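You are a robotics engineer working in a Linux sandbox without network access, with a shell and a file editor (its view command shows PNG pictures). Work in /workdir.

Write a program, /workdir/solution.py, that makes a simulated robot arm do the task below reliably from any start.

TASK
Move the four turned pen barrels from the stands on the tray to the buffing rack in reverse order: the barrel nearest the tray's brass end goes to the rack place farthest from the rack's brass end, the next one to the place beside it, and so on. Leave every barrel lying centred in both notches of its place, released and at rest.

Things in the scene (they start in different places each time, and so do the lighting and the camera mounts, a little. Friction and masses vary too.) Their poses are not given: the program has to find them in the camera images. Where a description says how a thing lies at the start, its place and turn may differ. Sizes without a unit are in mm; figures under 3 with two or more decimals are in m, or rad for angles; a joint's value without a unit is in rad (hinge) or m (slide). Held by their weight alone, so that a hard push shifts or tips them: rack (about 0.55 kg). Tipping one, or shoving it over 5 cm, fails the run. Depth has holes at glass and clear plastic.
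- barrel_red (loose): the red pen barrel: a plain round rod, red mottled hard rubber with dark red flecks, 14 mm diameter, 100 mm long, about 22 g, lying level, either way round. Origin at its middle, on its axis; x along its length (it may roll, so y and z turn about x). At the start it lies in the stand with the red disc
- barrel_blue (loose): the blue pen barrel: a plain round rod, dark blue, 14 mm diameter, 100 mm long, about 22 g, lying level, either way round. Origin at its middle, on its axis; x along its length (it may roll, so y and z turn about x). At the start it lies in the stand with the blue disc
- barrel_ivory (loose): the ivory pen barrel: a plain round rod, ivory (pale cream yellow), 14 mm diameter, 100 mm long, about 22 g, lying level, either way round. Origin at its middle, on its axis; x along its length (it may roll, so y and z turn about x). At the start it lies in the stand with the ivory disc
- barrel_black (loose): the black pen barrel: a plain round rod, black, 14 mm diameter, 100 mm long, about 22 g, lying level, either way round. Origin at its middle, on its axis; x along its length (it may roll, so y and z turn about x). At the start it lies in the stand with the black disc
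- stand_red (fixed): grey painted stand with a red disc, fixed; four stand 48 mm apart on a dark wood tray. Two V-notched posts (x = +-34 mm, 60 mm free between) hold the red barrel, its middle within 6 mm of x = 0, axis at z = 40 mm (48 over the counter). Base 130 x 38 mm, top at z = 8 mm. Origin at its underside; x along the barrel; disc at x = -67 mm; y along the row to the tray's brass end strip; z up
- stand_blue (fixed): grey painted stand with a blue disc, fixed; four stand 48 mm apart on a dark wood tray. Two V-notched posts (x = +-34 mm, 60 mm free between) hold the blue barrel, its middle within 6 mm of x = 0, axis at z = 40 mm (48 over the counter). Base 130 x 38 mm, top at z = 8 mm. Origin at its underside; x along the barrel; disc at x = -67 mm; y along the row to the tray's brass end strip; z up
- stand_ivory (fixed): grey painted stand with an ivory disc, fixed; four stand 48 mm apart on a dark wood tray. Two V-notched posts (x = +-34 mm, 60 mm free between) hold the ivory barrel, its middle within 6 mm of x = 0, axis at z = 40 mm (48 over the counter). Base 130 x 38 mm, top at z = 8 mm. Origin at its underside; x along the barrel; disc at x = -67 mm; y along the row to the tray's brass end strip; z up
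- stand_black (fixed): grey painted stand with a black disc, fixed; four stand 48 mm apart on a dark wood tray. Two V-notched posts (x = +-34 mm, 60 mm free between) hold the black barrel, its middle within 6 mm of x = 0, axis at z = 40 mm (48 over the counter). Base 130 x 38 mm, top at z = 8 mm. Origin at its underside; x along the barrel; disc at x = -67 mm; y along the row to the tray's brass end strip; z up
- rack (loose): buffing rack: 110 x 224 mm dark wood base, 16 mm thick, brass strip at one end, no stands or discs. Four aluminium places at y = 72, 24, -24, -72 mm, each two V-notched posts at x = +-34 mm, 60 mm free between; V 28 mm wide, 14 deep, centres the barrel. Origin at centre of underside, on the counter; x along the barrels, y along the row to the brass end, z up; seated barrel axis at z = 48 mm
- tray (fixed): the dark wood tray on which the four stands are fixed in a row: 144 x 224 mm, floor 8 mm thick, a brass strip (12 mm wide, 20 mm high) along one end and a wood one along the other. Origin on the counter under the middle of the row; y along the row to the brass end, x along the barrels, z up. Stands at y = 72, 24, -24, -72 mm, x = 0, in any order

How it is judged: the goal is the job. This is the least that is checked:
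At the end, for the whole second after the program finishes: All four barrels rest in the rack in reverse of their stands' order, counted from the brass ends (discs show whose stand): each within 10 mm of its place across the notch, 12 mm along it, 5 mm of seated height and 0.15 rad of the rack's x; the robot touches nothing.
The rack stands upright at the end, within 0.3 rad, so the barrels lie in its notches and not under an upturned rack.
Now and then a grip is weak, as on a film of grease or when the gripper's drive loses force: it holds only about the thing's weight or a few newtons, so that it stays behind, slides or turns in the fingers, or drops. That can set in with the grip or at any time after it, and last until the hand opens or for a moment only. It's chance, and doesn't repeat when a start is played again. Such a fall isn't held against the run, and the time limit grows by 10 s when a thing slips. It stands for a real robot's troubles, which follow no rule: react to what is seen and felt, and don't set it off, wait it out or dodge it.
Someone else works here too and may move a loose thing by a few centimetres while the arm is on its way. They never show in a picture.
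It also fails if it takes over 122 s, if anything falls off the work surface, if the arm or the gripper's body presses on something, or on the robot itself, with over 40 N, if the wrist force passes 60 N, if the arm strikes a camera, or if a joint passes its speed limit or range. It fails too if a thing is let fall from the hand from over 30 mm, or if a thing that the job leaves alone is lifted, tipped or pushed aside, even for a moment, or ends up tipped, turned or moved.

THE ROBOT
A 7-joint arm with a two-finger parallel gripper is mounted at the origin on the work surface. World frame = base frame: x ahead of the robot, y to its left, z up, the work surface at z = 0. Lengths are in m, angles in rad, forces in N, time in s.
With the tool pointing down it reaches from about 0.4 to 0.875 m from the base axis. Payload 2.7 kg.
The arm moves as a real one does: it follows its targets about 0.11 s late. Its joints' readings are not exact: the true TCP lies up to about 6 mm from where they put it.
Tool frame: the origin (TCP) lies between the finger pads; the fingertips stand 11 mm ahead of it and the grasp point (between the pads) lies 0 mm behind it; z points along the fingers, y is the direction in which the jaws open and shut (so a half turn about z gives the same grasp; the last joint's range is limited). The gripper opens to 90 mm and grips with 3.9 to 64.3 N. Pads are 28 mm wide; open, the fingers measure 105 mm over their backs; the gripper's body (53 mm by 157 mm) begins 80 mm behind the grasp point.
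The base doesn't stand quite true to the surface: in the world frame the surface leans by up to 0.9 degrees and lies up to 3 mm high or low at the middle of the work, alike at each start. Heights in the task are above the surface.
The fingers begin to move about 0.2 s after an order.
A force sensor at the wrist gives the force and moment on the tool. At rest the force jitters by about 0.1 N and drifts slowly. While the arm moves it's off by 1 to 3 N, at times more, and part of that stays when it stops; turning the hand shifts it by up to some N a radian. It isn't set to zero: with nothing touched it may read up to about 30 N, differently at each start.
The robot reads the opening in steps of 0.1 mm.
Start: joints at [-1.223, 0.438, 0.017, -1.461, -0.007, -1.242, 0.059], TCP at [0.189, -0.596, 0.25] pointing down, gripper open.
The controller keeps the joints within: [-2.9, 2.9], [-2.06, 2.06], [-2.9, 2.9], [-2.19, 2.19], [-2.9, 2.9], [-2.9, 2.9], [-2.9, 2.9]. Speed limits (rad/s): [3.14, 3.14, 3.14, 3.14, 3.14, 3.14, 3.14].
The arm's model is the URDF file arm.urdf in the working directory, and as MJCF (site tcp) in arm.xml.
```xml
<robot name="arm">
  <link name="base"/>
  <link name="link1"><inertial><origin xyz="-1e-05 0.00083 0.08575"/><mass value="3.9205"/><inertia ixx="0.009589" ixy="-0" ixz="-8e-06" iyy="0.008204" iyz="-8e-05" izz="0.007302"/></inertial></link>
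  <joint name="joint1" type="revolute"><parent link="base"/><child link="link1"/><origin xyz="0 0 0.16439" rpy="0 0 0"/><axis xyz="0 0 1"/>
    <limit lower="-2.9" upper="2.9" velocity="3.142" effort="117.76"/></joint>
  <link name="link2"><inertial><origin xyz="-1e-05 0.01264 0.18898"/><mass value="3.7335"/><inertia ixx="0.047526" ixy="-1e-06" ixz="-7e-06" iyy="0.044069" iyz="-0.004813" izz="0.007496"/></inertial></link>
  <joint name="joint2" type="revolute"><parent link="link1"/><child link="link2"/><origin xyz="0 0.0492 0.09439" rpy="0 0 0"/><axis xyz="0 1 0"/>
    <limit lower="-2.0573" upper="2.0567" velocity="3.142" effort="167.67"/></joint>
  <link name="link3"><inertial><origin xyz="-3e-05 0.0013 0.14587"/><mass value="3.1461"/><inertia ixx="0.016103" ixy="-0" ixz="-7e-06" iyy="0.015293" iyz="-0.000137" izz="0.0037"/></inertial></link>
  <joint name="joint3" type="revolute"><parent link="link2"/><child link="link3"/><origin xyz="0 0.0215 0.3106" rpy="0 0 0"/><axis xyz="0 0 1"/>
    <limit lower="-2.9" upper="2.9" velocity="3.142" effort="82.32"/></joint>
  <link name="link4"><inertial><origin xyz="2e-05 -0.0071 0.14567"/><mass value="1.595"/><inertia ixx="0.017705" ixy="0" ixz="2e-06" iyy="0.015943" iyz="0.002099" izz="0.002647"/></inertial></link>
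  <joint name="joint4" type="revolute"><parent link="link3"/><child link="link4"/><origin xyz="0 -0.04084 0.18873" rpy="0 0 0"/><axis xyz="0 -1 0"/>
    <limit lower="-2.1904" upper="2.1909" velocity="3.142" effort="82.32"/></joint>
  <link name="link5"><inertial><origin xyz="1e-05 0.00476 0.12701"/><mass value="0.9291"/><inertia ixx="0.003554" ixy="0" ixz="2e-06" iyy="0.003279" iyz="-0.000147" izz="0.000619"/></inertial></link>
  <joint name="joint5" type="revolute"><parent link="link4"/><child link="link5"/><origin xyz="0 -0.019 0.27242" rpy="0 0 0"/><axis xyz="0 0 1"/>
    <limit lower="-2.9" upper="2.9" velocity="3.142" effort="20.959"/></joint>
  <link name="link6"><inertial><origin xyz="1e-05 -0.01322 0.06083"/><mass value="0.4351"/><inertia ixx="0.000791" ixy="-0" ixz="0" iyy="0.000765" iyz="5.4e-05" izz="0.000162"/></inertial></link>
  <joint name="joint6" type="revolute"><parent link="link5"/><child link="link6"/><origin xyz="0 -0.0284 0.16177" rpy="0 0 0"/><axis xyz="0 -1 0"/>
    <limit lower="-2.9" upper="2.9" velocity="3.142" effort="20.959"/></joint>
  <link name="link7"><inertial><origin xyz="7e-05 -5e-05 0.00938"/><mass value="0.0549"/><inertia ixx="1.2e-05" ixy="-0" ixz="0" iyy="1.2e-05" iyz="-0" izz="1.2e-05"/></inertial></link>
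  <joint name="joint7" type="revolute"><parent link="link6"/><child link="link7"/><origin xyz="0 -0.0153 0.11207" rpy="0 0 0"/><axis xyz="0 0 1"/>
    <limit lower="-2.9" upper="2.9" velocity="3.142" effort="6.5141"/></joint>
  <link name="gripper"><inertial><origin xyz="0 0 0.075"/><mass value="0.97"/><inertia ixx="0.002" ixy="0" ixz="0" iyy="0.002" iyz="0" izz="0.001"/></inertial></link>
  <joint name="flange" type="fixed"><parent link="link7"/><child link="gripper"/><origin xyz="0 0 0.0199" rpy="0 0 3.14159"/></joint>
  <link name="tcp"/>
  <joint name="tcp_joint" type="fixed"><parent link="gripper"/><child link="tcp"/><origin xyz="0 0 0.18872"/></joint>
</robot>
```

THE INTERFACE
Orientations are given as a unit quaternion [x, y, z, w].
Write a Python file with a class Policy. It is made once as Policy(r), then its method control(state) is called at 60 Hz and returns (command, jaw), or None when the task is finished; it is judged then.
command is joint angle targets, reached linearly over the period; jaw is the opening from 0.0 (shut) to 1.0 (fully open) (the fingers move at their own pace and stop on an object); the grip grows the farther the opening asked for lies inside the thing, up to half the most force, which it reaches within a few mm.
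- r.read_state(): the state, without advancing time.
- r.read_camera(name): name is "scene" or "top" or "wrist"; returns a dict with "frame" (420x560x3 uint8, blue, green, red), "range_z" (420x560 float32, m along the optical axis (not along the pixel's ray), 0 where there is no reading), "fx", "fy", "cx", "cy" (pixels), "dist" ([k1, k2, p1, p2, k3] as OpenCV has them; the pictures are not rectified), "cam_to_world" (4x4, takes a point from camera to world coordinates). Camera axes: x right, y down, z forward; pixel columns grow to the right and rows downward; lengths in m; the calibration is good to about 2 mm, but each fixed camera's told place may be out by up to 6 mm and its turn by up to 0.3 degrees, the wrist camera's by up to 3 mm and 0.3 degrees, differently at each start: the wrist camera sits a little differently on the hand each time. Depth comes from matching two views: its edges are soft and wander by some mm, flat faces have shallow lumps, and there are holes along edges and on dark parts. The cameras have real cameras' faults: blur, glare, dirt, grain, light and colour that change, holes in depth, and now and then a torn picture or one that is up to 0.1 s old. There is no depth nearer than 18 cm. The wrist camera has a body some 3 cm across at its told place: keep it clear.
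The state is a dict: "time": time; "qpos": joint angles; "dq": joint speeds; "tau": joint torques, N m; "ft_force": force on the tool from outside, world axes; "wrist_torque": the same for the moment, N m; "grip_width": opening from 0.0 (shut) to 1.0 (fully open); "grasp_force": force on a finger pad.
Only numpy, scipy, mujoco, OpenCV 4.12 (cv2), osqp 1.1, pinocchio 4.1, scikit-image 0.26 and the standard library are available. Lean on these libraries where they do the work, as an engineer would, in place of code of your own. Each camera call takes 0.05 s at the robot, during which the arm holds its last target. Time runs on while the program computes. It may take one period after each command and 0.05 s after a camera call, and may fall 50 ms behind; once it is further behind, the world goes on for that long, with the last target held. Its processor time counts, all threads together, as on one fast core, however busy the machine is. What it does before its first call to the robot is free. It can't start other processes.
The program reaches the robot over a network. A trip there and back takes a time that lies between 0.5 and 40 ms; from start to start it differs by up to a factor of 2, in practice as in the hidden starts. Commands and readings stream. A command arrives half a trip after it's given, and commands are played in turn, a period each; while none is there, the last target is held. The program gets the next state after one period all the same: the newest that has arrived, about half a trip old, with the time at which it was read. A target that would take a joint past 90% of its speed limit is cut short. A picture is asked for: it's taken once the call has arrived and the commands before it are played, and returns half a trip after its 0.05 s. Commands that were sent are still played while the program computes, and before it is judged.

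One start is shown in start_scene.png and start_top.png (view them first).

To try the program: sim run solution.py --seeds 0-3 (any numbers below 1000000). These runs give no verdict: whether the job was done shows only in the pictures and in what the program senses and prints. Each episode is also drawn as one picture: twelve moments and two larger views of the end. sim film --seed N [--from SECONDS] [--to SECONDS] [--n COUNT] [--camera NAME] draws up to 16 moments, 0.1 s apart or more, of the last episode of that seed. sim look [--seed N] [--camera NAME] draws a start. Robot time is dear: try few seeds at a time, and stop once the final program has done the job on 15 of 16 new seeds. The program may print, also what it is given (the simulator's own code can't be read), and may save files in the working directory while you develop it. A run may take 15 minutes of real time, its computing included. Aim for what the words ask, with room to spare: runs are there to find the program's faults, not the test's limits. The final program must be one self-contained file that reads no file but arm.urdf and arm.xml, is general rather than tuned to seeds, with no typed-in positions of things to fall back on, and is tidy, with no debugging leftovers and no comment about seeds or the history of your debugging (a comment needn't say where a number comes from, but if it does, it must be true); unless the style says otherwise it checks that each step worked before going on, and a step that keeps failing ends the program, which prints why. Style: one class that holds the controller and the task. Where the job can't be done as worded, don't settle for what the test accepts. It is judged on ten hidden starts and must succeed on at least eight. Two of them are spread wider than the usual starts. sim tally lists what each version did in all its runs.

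View /workdir/start_scene.png

View /workdir/start_top.png

```bash
cd /workdir; ls -la; cat arm.xml; sim --help; nproc
```

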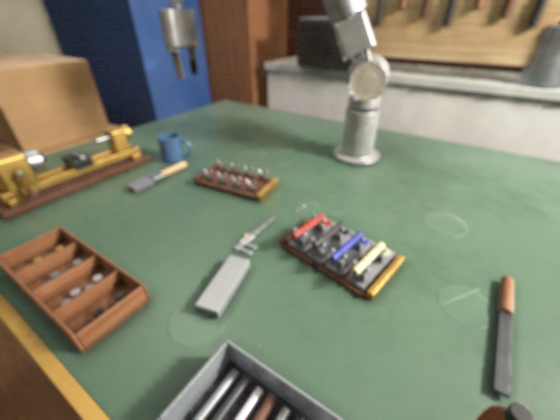

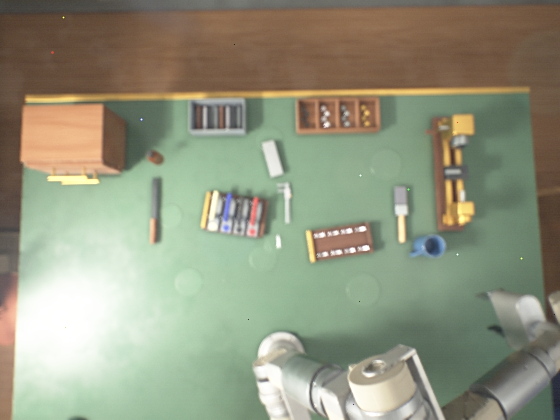

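```text
total 584
drwxr-xr-x  3 agent agent   4096 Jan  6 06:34 .
drwxr-xr-x 23 root  root    4096 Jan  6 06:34 ..
-rw-r--r--  1 agent agent   3460 Jan  1  1970 arm.urdf
-rw-r--r--  1 agent agent   2395 Jan  1  1970 arm.xml
drwxr-xr-x  2 agent agent   4096 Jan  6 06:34 pics
-rw-r--r--  1 agent agent 297551 Jan  1  1970 start_scene.png
-rw-r--r--  1 agent agent 276575 Jan  1  1970 start_top.png
<mujoco model="arm">
  <compiler angle="radian" eulerseq="XYZ"/>
  <worldbody>
    <body name="link1" pos="0 0 0.16439" euler="0 0 0">
      <joint name="joint1" axis="0 0 1" range="-2.9 2.9" armature="2.75"/>
      <inertial pos="-1e-05 0.00083 0.08575" mass="3.9205" fullinertia="0.009589 0.008204 0.007302 -0 -8e-06 -8e-05"/>
      <body name="link2" pos="0 0.0492 0.09439" euler="0 0 0">
        <joint name="joint2" axis="0 1 0" range="-2.0573 2.0567" armature="4.54"/>
        <inertial pos="-1e-05 0.01264 0.18898" mass="3.7335" fullinertia="0.047526 0.044069 0.007496 -1e-06 -7e-06 -0.004813"/>
        <body name="link3" pos="0 0.0215 0.3106" euler="0 0 0">
          <joint name="joint3" axis="0 0 1" range="-2.9 2.9" armature="1.65"/>
          <inertial pos="-3e-05 0.0013 0.14587" mass="3.1461" fullinertia="0.016103 0.015293 0.0037 -0 -7e-06 -0.000137"/>
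          <body name="link4" pos="0 -0.04084 0.18873" euler="0 0 0">
            <joint name="joint4" axis="0 -1 0" range="-2.1904 2.1909" armature="1.59"/>
            <inertial pos="2e-05 -0.0071 0.14567" mass="1.595" fullinertia="0.017705 0.015943 0.002647 0 2e-06 0.002099"/>
            <body name="link5" pos="0 -0.019 0.27242" euler="0 0 0">
              <joint name="joint5" axis="0 0 1" range="-2.9 2.9" armature="0.126"/>
              <inertial pos="1e-05 0.00476 0.12701" mass="0.9291" fullinertia="0.003554 0.003279 0.000619 0 2e-06 -0.000147"/>
              <body name="link6" pos="0 -0.0284 0.16177" euler="0 0 0">
                <joint name="joint6" axis="0 -1 0" range="-2.9 2.9" armature="0.124"/>
                <inertial pos="1e-05 -0.01322 0.06083" mass="0.4351" fullinertia="0.000791 0.000765 0.000162 -0 0 5.4e-05"/>
                <body name="link7" pos="0 -0.0153 0.11207" euler="0 0 0">
                  <joint name="joint7" axis="0 0 1" range="-2.9 2.9" armature="0.0128"/>
                  <inertial pos="7e-05 -5e-05 0.00938" mass="0.0549" fullinertia="1.2e-05 1.2e-05 1.2e-05 -0 0 -0"/>
                  <body name="gripper" pos="0 0 0.0199" euler="0 0 3.14159">
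                    <inertial pos="0 0 0.075" mass="0.97" diaginertia="0.002 0.002 0.001"/>
                    <site name="tcp" pos="0 0 0.18872"/>
                  </body>
                </body>
              </body>
            </body>
          </body>
        </body>
      </body>
    </body>
  </worldbody>
</mujoco>usage: sim [-h] {run,look,film,tally} ...

positional arguments:
  {run,look,film,tally}

options:
  -h, --help            show this help message and exit
4
```

```bash
cd /workdir; sim run --help; sim look --help; sim film --help; for s in 1 2 3 4 5 6; do sim look --seed $s --camera top; done; sim look --seed 1 --camera wrist; ls pics
```

```text
usage: sim run [-h] [--seeds SEEDS] [--film] program

positional arguments:
  program

options:
  -h, --help     show this help message and exit
  --seeds SEEDS
  --film
usage: sim look [-h] [--seed SEED] [--camera CAMERA]

options:
  -h, --help       show this help message and exit
  --seed SEED
  --camera CAMERA
usage: sim film [-h] [--seed SEED] [--from START] [--to STOP] [--n N]
                [--camera CAMERA]

options:
  -h, --help       show this help message and exit
  --seed SEED
  --from START
  --to STOP
  --n N
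  --camera CAMERA
picture: /workdir/pics/look_1.png
picture: /workdir/pics/look_2.png
picture: /workdir/pics/look_3.png
picture: /workdir/pics/look_4.png
picture: /workdir/pics/look_5.png
picture: /workdir/pics/look_6.png
picture: /workdir/pics/look_7.png
look_1.png
look_2.png
look_3.png
look_4.png
look_5.png
look_6.png
look_7.png
```

```bash
cd /workdir; python3 -c "
import cv2,numpy as np
I=[cv2.imread(f'pics/look_{i}.png') for i in range(1,8)]
print([i.shape for i in I])
cv2.imwrite('m.png',np.vstack([np.hstack(I[:3]),np.hstack(I[3:6])]))"
```

View /workdir/m.png

View /workdir/pics/look_7.png

```text
[(420, 560, 3), (420, 560, 3), (420, 560, 3), (420, 560, 3), (420, 560, 3), (420, 560, 3), (420, 560, 3)]
```

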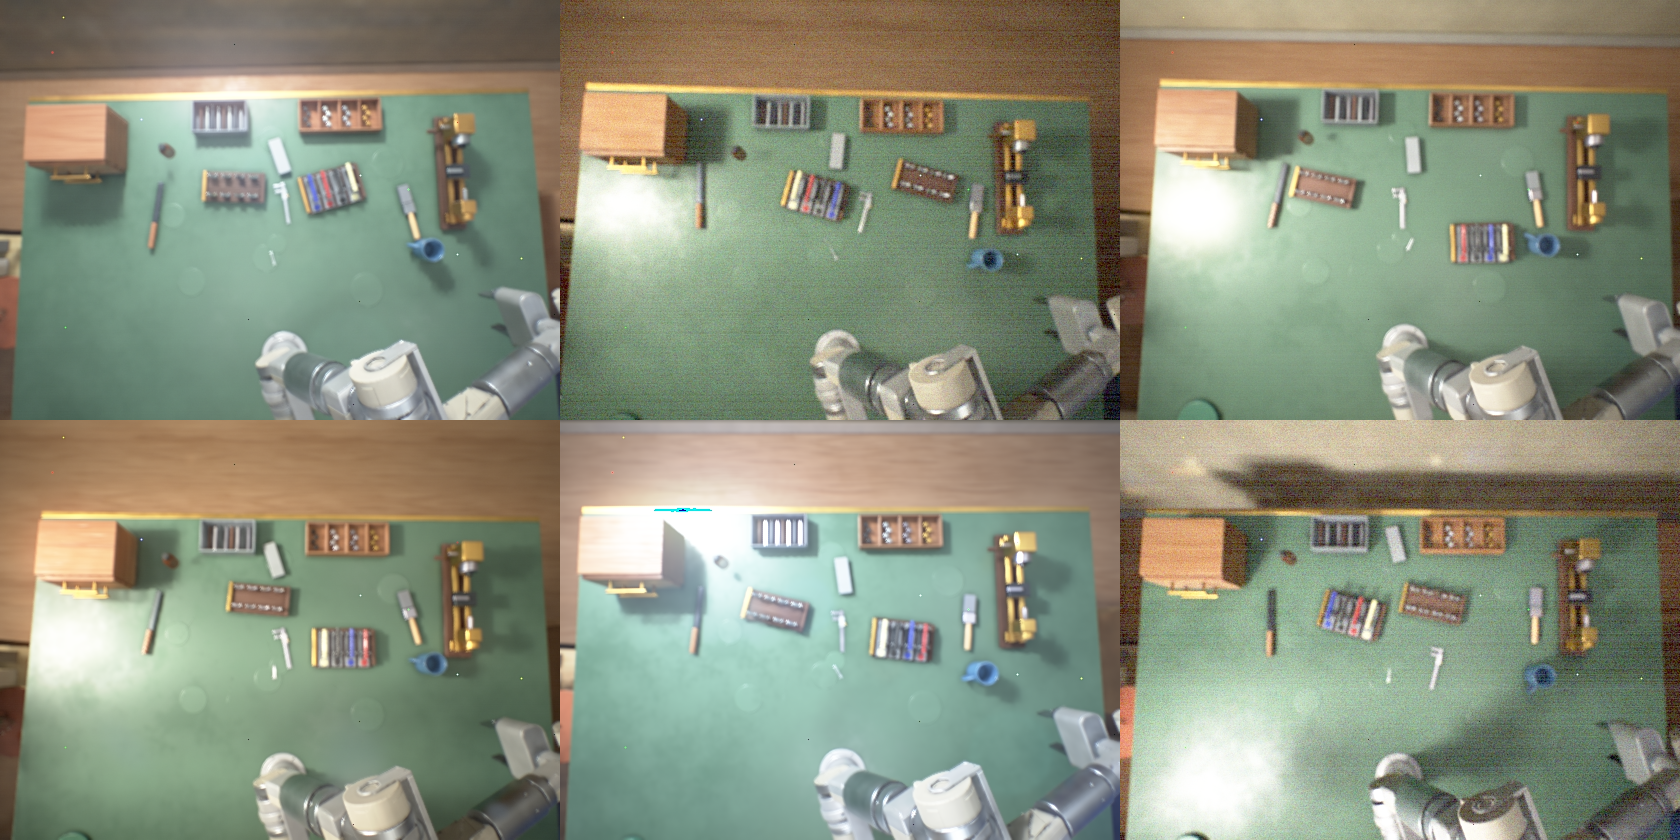

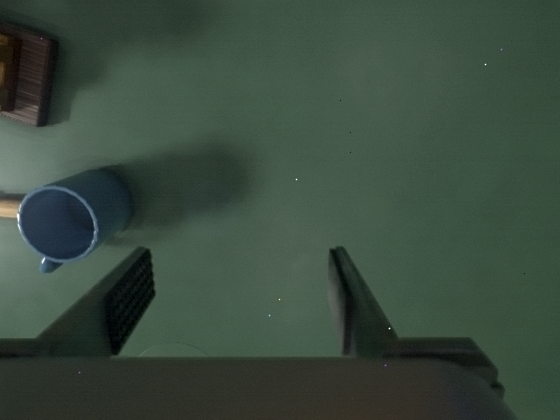

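```bash
cd /workdir; mkdir -p data; cat > dump.py <<'E'
import pickle,glob,numpy as np
class Policy:
    def __init__(s,r): s.r=r
    def control(s,st):
        d={n:[s.r.read_camera(n) for _ in range(2)] for n in("top","scene","wrist")}
        d['st']=st
        pickle.dump(d,open('data/start_%d.pkl'%len(glob.glob('data/start_*')),'wb'))
        np.set_printoptions(precision=4,suppress=True)
        print(st)
        for n in("top","scene","wrist"): print(n,{k:v for k,v in d[n][0].items() if k not in('frame','range_z')})
        return None
E
time sim run dump.py --seeds 1; ls data pics
```

```text
seed 1: ran (1.72 s)
  peaks (forces smoothed over 0.04 s; joint_speed as a share of its limit): {'wrist_N': 0.04, 'joint_speed': 0.0}
  printed:
    {'time': 0.0, 'qpos': array([-1.2229,  0.4393,  0.0166, -1.4622, -0.0073, -1.2418,  0.0585]), 'dq': array([-0.001 , -0.    ,  0.0012,  0.0007,  0.0011,  0.0013,  0.0004]), 'tau': array([  0.0307, -28.2143,  -0.8844,  15.4662,  -0.4723,   0.0343,
             0.0633]), 'ft_force': array([ 0.7145, -4.6948, -2.1114]), 'wrist_torque': array([ 0.0134, -0.0096,  0.0123]), 'grasp_force': 0.0, 'grip_width': 1.0002678571428572}
    top {'fx': 334.16249999999997, 'fy': 334.16249999999997, 'cx': 284.925, 'cy': 211.51250000000002, 'dist': array([0., 0., 0., 0., 0.]), 'cam_to_world': array([[-0.0205, -0.9961,  0.086 ,  0.396 ],
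           [-0.9997,  0.0213,  0.008 , -0.0146],
           [-0.0098, -0.0858, -0.9963,  1.2211],
           [ 0.    ,  0.    ,  0.    ,  1.    ]])}
    scene {'fx': 290.65555555555557, 'fy': 290.65555555555557, 'cx': 279.5, 'cy': 209.5, 'dist': array([ 0.001 , -0.0002,  0.    ,  0.    ,  0.    ]), 'cam_to_world': array([[-0.5101,  0.4719, -0.7191,  0.959 ],
           [ 0.8599,  0.2972, -0.415 ,  0.2736],
           [ 0.0179, -0.8301, -0.5574,  0.4142],
           [ 0.    ,  0.    ,  0.    ,  1.    ]])}
    wrist {'fx': 383.4366666666667, 'fy': 384.545, 'cx': 279.5, 'cy': 209.5, 'dist': array([-0.063,  0.06 ,  0.   ,  0.   ,  0.   ]), 'cam_to_world': array([[-0.9533, -0.29  , -0.0847,  0.1978],
           [-0.3021,  0.9151,  0.267 , -0.6808],
           [ 0.0001,  0.2801, -0.96  ,  0.4167],
           [ 0.    ,  0.    ,  0.    ,  1.    ]])}
1 run
data:
start_0.pkl

pics:
look_1.png
look_2.png
look_3.png
look_4.png
look_5.png
look_6.png
look_7.png

real	0m15.299s
user	0m0.053s
sys	0m0.042s
```

```bash
cd /workdir; cat > a.py <<'E'
import pickle,numpy as np,mujoco,cv2
np.set_printoptions(precision=4,suppress=True)
d=pickle.load(open('data/start_0.pkl','rb'))
m=mujoco.MjModel.from_xml_path('arm.xml');D=mujoco.MjData(m)
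D.qpos[:]=d['st']['qpos'];mujoco.mj_kinematics(m,D)
T=np.eye(4);T[:3,:3]=D.site_xmat[0].reshape(3,3);T[:3,3]=D.site_xpos[0]
print(T);print(np.linalg.inv(T)@d['wrist'][0]['cam_to_world'])
out=[]
for n in('top','scene','wrist'):
    c=d[n][0];z=c['range_z'];v,u=np.mgrid[:420,:560]
    p=cv2.undistortPoints(np.dstack([u,v]).reshape(-1,1,2).astype('f4'),np.array([[c['fx'],0,c['cx']],[0,c['fy'],c['cy']],[0,0,1]]),c['dist']).reshape(420,560,2)
    P=np.dstack([p*z[...,None],z])@c['cam_to_world'][:3,:3].T+c['cam_to_world'][:3,3]
    h=cv2.applyColorMap(np.clip((P[...,2]+.02)/.1*255,0,255).astype('u1'),cv2.COLORMAP_TURBO);h[z==0]=0
    out.append(np.vstack([c['frame'],h]))
cv2.imwrite('m.png',np.hstack(out))
E
python3 a.py
```

View /workdir/m.png

```text
[[ 0.302  -0.9533 -0.0005  0.1887]
 [-0.9533 -0.302   0.0016 -0.5954]
 [-0.0017 -0.0001 -1.      0.2486]
 [ 0.      0.      0.      1.    ]]
[[ 0.0002 -0.9604 -0.2785  0.0839]
 [ 1.      0.0001  0.0002  0.0171]
 [-0.0002 -0.2785  0.9604 -0.1682]
 [ 0.      0.      0.      1.    ]]
```

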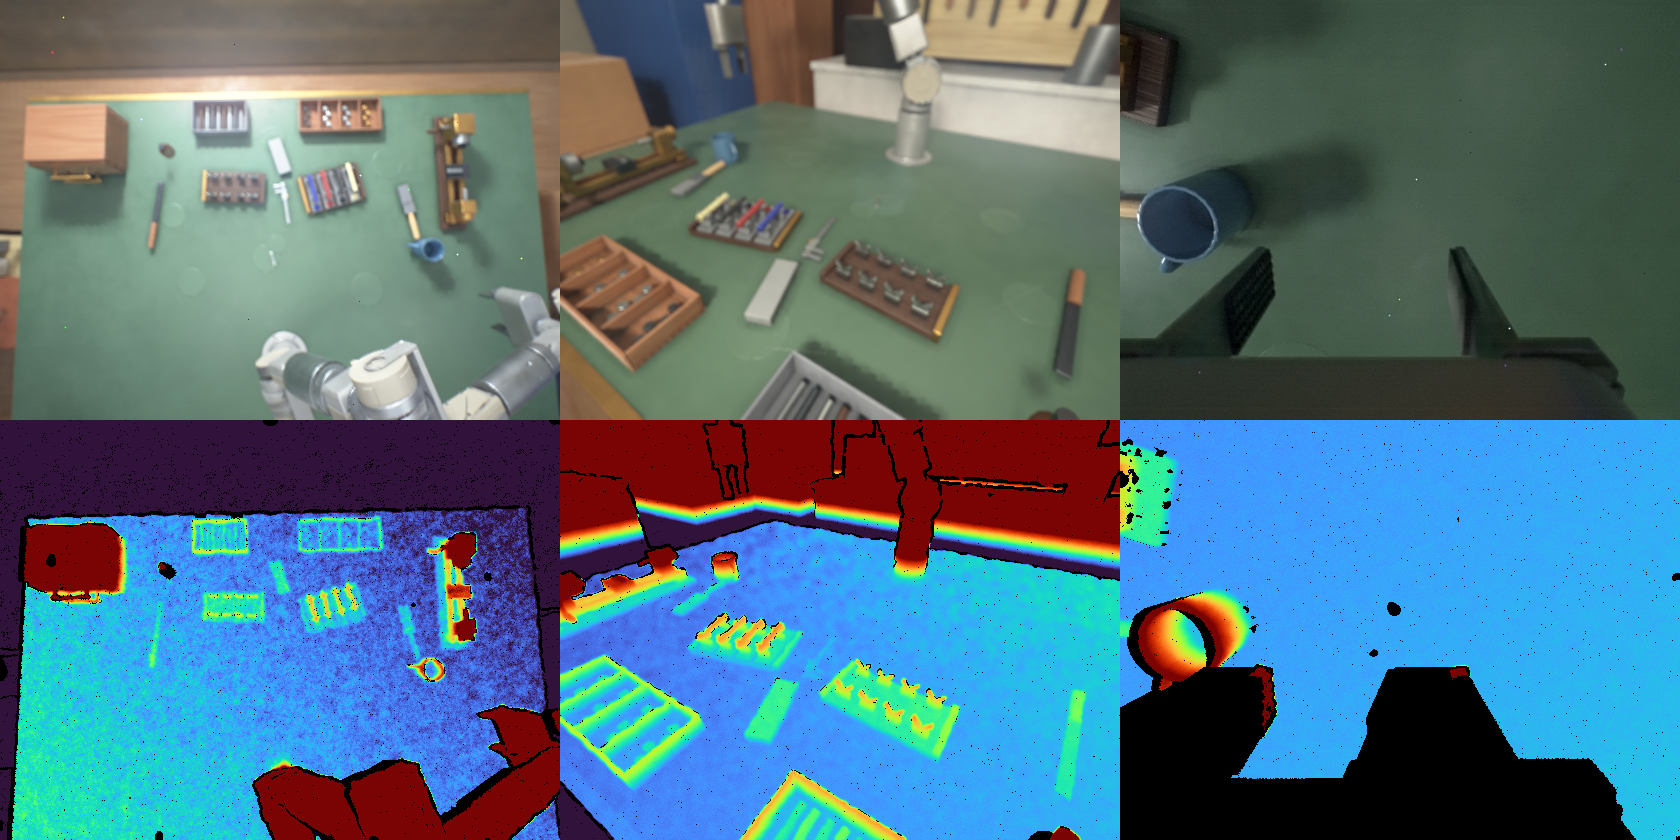

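```bash
cd /workdir; sed -i '/print(/d' dump.py; sim run dump.py --seeds 2-9 | tail -3; ls data; cat > a.py <<'E'
import pickle,numpy as np,cv2,glob
out=[]
for f in sorted(glob.glob('data/start_*'))[:8]:
  d=pickle.load(open(f,'rb'));row=[]
  for n in('top','scene'):
    c=d[n][0];z=c['range_z'];v,u=np.mgrid[:420,:560]
    p=cv2.undistortPoints(np.dstack([u,v]).reshape(-1,1,2).astype('f4'),np.array([[c['fx'],0,c['cx']],[0,c['fy'],c['cy']],[0,0,1]]),c['dist']).reshape(420,560,2)
    P=np.dstack([p*z[...,None],z])@c['cam_to_world'][:3,:3].T+c['cam_to_world'][:3,3]
    ok=(z>0)&(P[...,0]>.2)&(P[...,0]<.85)&(abs(P[...,1])<.6)&(abs(P[...,2])<.03)
    Q=P[ok];A=np.c_[Q[:,:2],np.ones(len(Q))];k=np.ones(len(Q),bool)
    for t in(.02,.01,.006,.004,.004):
        w=np.linalg.lstsq(A[k],Q[k,2],rcond=None)[0];k=abs(A@w-Q[:,2])<t
    print(f,n,w.round(4),(w@[.55,0,1]).round(4),c['cam_to_world'][:3,3].round(3))
    H=P[...,2]-P[...,:2]@w[:2]-w[2]
    h=cv2.applyColorMap(np.clip((H+.01)/.08*255,0,255).astype('u1'),cv2.COLORMAP_TURBO);h[z==0]=0
    if n=='top': row+=[cv2.resize(x[130:290,140:450],None,fx=1.5,fy=1.5) for x in(c['frame'],h)]
    else: row+=[x[130:370,40:500] for x in(c['frame'],h)]
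  out.append(np.hstack(row))
cv2.imwrite('m.png',np.vstack(out))
E
python3 a.py
```

View /workdir/m.png

```text
seed 9: ran (1.71 s)
  peaks (forces smoothed over 0.04 s; joint_speed as a share of its limit): {'wrist_N': 0.04, 'joint_speed': 0.0}
8 run
start_0.pkl
start_1.pkl
start_2.pkl
start_3.pkl
start_4.pkl
start_5.pkl
start_6.pkl
start_7.pkl
start_8.pkl
data/start_0.pkl top [-0.0091  0.0123  0.002 ] -0.003 [ 0.396 -0.015  1.221]
data/start_0.pkl scene [-0.0077  0.0096  0.0041] -0.0001 [0.959 0.274 0.414]
data/start_1.pkl top [-0.008   0.0049  0.0117] 0.0073 [ 0.421 -0.014  1.226]
data/start_1.pkl scene [-0.0067  0.0067  0.0048] 0.0011 [0.974 0.288 0.438]
data/start_2.pkl top [-0.0081  0.0102  0.0028] -0.0017 [ 0.399 -0.027  1.222]
data/start_2.pkl scene [-0.0121  0.0074  0.0137] 0.007 [0.971 0.313 0.438]
data/start_3.pkl top [-0.009   0.009   0.0034] -0.0015 [ 0.408 -0.003  1.211]
data/start_3.pkl scene [-0.0103  0.0052  0.0118] 0.0062 [0.962 0.284 0.438]
data/start_4.pkl top [-0.0054  0.0085  0.012 ] 0.0091 [0.407 0.002 1.228]
data/start_4.pkl scene [-0.0088  0.0122  0.0026] -0.0023 [0.975 0.305 0.436]
data/start_5.pkl top [-0.0059  0.0062  0.0051] 0.0019 [ 0.435 -0.029  1.213]
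data/start_5.pkl scene [-0.006   0.0101  0.0065] 0.0032 [0.958 0.289 0.444]
data/start_6.pkl top [-0.0062  0.0079  0.0074] 0.004 [ 0.407 -0.015  1.225]
data/start_6.pkl scene [-0.006   0.0126  0.0046] 0.0013 [0.963 0.304 0.424]
data/start_7.pkl top [-0.0078  0.0072  0.0087] 0.0044 [ 0.427 -0.006  1.217]
data/start_7.pkl scene [-0.0046  0.0051  0.0021] -0.0005 [0.988 0.296 0.412]
```

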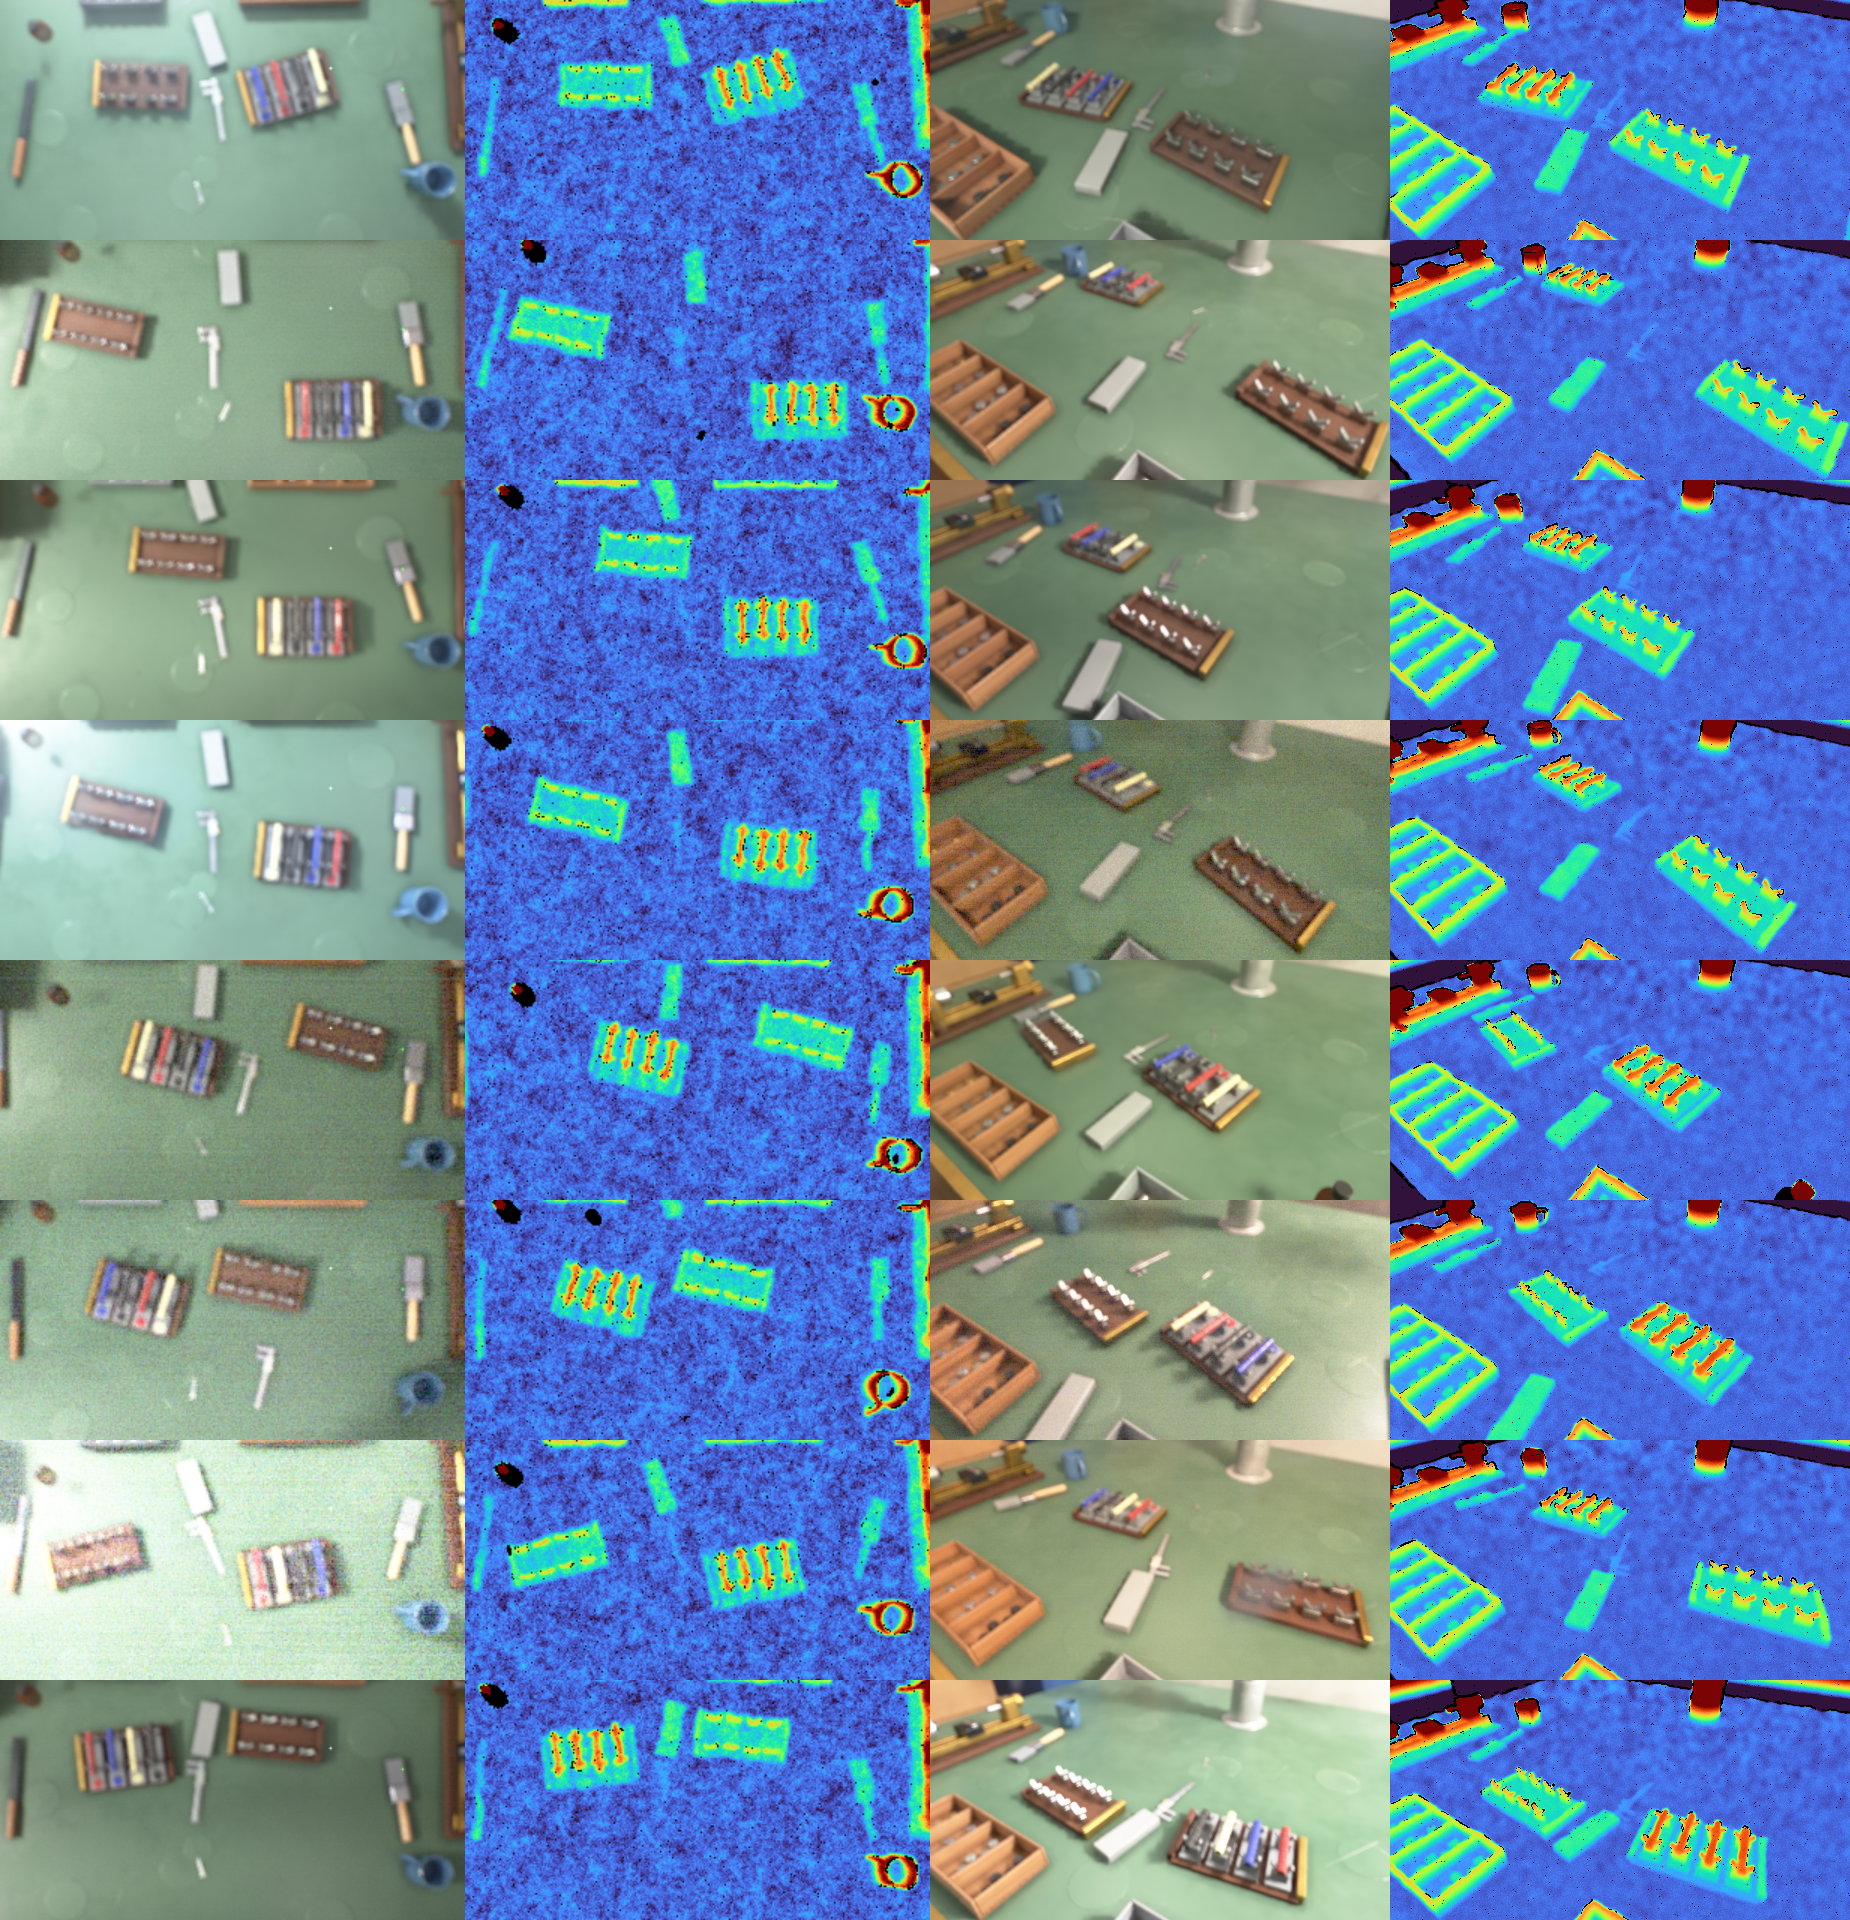

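```bash
cd /workdir; cat > base.py <<'E'
import cv2, mujoco, numpy as np
from scipy.spatial.transform import Rotation, Slerp
cv2.setNumThreads(1)
PLACES=np.array([.072,.024,-.024,-.072])
def cloud(c):
    z=c['range_z'];v,u=np.mgrid[:420,:560]
    p=cv2.undistortPoints(np.dstack([u,v]).reshape(-1,1,2).astype('f4'),np.array([[c['fx'],0,c['cx']],[0,c['fy'],c['cy']],[0,0,1]]),c['dist']).reshape(420,560,2)
    P=np.dstack([p*z[...,None],z])@c['cam_to_world'][:3,:3].T+c['cam_to_world'][:3,3]
    return P,z>0
def plane(Q):
    Q=Q[abs(Q[:,2])<.03][::5];A=np.c_[Q[:,:2],np.ones(len(Q))];k=np.ones(len(Q),bool)
    for t in(.012,.008,.005,.004,.004):
        w=np.linalg.lstsq(A[k],Q[k,2],rcond=None)[0];k=abs(A@w-Q[:,2])<t
    return w
def height(kind,x,y):
    x=abs(x);dy=abs((y%.048)-.024);row=abs(y)<.096
    h=np.zeros_like(x)
    if kind=='rack':
        h[(x<.055)&(abs(y)<.112)]=.016
        h[(x<.055)&(abs(y)<.112)&(abs(y)>.1)]=.022
        h[row&(abs(x-.034)<.005)&(dy<.016)]=.04
    else:
        h[(x<.072)&(abs(y)<.112)]=.012
        h[row&(abs(x-.034)<.005)&(dy<.016)]=.04
        h[row&(x<.05)&(dy<.008)]=.052
    return h
def coarse(c):
    P,ok=cloud(c);ok&=(P[...,0]>.15)&(P[...,0]<.95)&(abs(P[...,1])<.7)
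    Q=P[ok];w=plane(Q);H=np.clip(Q[:,2]-Q[:,:2]@w[:2]-w[2],0,.07)
    s=.004;o=np.array([.15,-.7]);ij=((Q[:,:2]-o)/s).astype(int);n=(201,351)
    S=np.zeros(n,'f4');N=np.zeros(n,'f4');np.add.at(S,tuple(ij.T),H);np.add.at(N,tuple(ij.T),1)
    M=cv2.GaussianBlur(S,(0,0),1)/(cv2.GaussianBlur(N,(0,0),1)+1e-4)
    res={}
    g=np.mgrid[-36:37,-36:37]*s
    for kind in('tray','rack'):
        best=[]
        for a in np.radians(np.arange(-90,90,4)):
            x=g[0]*np.cos(a)+g[1]*np.sin(a);y=-g[0]*np.sin(a)+g[1]*np.cos(a)
            T=cv2.GaussianBlur(height(kind,x,y).astype('f4'),(0,0),1.2)
            m=((abs(x)<(.075 if kind=='rack' else .09))&(abs(y)<.13)).astype('f4')
            E=cv2.matchTemplate(M,T,cv2.TM_SQDIFF,mask=m)/(T*T*m).sum()
            i=np.unravel_index(E.argmin(),E.shape);best.append((E.min(),*(o+(np.array(i)+36.5)*s),a))
        best.sort();b=np.array(best);far=np.hypot(*(b[:,1:3]-b[0,1:3]).T)>.08
        res[kind]=b[0,1:];print(kind,b[0].round(3),b[far][:1].round(3))
    return res,w
if __name__=='__main__':
    import glob,pickle,time
    for f in sorted(glob.glob('data/start_*')):
        t=time.time();coarse(pickle.load(open(f,'rb'))['top'][0]);print(time.time()-t)
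E
python3 base.py
cat > explore_tail.py <<'E'
import pickle
def down(yaw): 
    c,s=np.cos(yaw),np.sin(yaw);return np.array([[c,s,0],[s,-c,0],[0,0,-1.]])
class Policy:
    def __init__(s,r):
        s.r=r;s.m=mujoco.MjModel.from_xml_path('arm.xml');s.d=mujoco.MjData(s.m);s.g=s.task();s.jaw=1.;s.log=[];s.pics={}
    def fk(s,q):
        s.d.qpos[:]=q;mujoco.mj_kinematics(s.m,s.d);mujoco.mj_comPos(s.m,s.d)
        return s.d.site_xpos[0].copy(),s.d.site_xmat[0].reshape(3,3).copy()
    def ik(s,p,R,q):
        q=q.copy();J=np.zeros((6,7))
        for _ in range(3):
            a,B=s.fk(q);e=np.r_[p-a,Rotation.from_matrix(R@B.T).as_rotvec()]
            mujoco.mj_jacSite(s.m,s.d,J[:3],J[3:],0)
            Ji=J.T@np.linalg.inv(J@J.T+1e-5*np.eye(6));n=np.zeros(7);n[2]=-.02*q[2]
            q+=Ji@e+n-Ji@(J@n)
        return q
    def move(s,p,yaw,T):
        a,B=s.fk(s.q);sl=Slerp([0,1],Rotation.from_matrix([B,down(yaw)]));n=int(T*60)
        for i in range(1,n+1):
            u=i/n;u=u**3*(10-15*u+6*u*u);s.q=s.ik(a+(np.array(p)-a)*u,sl(u).as_matrix(),s.q);yield
    def wait(s,T):
        for _ in range(int(T*60)):yield
    def pic(s,n):
        yield from s.wait(.4);s.pics[n]=(s.r.read_camera('wrist'),s.st,s.q.copy());yield
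    def control(s,st):
        s.st=st
        try: next(s.g)
        except StopIteration:
            import glob
            pickle.dump((s.pics,s.log,s.res,s.w),open('data/ex_%d.pkl'%len(glob.glob('data/ex_*')),'wb'));return None
        s.log.append(np.r_[st['time'],s.fk(s.q)[0],s.fk(st['qpos'])[0],st['ft_force'],st['grip_width'],st['grasp_force'],s.jaw,st['wrist_torque']])
        return s.q,s.jaw
    def task(s):
        s.q=s.st['qpos'].copy();s.res,s.w=coarse(s.r.read_camera('top'));yield
        for k in('tray','rack'):
            x,y,a=s.res[k];u=np.array([np.cos(a),np.sin(a),0]);v=np.array([-u[1],u[0],0]);c=np.array([x,y,0])
            yield from s.move(c+[0,0,.2],a,2.5);yield from s.pic(k+'20')
            yield from s.move(c+[0,0,.13]-.03*u,a,1);yield from s.pic(k+'13')
            s.jaw=.45;yield from s.move(c+[0,0,.09]+.024*v,a,1);yield from s.pic(k+'09')
            s.jaw=0;yield from s.move(c+[0,0,.15],a,1);yield from s.pic(k+'15');s.jaw=1
        print(s.q)
E
sed '/^if __name__/,$d' base.py | cat - explore_tail.py > explore.py; sim run explore.py --seeds 1-2
```

```text
tray [ 0.062  0.596 -0.178  0.244] [[ 0.262  0.6    0.182 -0.035]]
rack [ 0.035  0.6    0.182 -0.035] [[0.516 0.632 0.082 0.803]]
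2.1279592514038086
tray [ 0.083  0.388 -0.274  0.035] [[ 0.284  0.568  0.314 -0.314]]
rack [ 0.056  0.568  0.31  -0.175] []
2.1459834575653076
tray [ 0.072  0.464 -0.21   0.035] [[ 0.424  0.628  0.106 -0.454]]
rack [ 0.04   0.632  0.106 -0.105] [[0.475 0.684 0.038 1.501]]
2.0717992782592773
tray [ 0.073  0.468 -0.222 -0.175] [[ 0.439  0.576  0.226 -0.663]]
rack [ 0.04   0.576  0.234 -0.244] [[ 0.533  0.632  0.294 -1.571]]
2.0740575790405273
tray [ 0.075  0.576  0.086 -0.244] [[ 0.433  0.624 -0.314 -0.733]]
rack [ 0.042  0.624 -0.31  -0.244] []
2.068342685699463
tray [ 0.067  0.576  0.174 -0.244] [[ 0.455  0.608 -0.098 -0.733]]
rack [ 0.042  0.612 -0.114 -0.244] [[ 0.567  0.808 -0.33   1.431]]
2.062615394592285
tray [ 0.081  0.492 -0.182  0.175] [[0.471 0.544 0.274 0.733]]
rack [0.045 0.54  0.294 0.244] [[ 0.579  0.52   0.214 -1.082]]
2.079052686691284
tray [0.064 0.616 0.202 0.175] [[ 0.266  0.664 -0.166 -0.175]]
rack [ 0.056  0.664 -0.166 -0.105] [[ 0.439  0.66  -0.062  0.314]]
2.097432851791382
tray [ 0.077  0.612 -0.182 -0.175] [[0.258 0.648 0.274 0.175]]
rack [0.041 0.648 0.274 0.175] []
2.1269521713256836
seed 1: ran (17.21 s, 0.83 s of it while the program computed)
  peaks (forces smoothed over 0.04 s; joint_speed as a share of its limit): {'wrist_N': 0.98, 'joint_speed': 0.22}
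  printed:
    tray [ 0.062  0.596 -0.178  0.244] [[ 0.262  0.6    0.182 -0.035]]
    rack [ 0.035  0.6    0.182 -0.035] [[0.516 0.632 0.082 0.803]]
    [ 3.47486351e-01  5.27969144e-01 -8.27198341e-04 -1.57270627e+00
      4.82954428e-04 -1.04091744e+00  3.81436930e-01]
seed 2: ran (17.54 s, 1.16 s of it while the program computed)
  peaks (forces smoothed over 0.04 s; joint_speed as a share of its limit): {'wrist_N': 1.04, 'joint_speed': 0.33}; upsets: ['rack was moved 19 mm at 10.6 s']
  printed:
    tray [ 0.075  0.576  0.086 -0.244] [[ 0.433  0.624 -0.314 -0.733]]
    rack [ 0.042  0.624 -0.31  -0.244] []
    [-0.41534634  0.65196957  0.00232107 -1.3587767  -0.00155654 -1.13084815
     -0.16848967]
seed 1 drawn, picture: /workdir/pics/film_11_1.png
seed 2 drawn, picture: /workdir/pics/film_11_2.png
2 run
```

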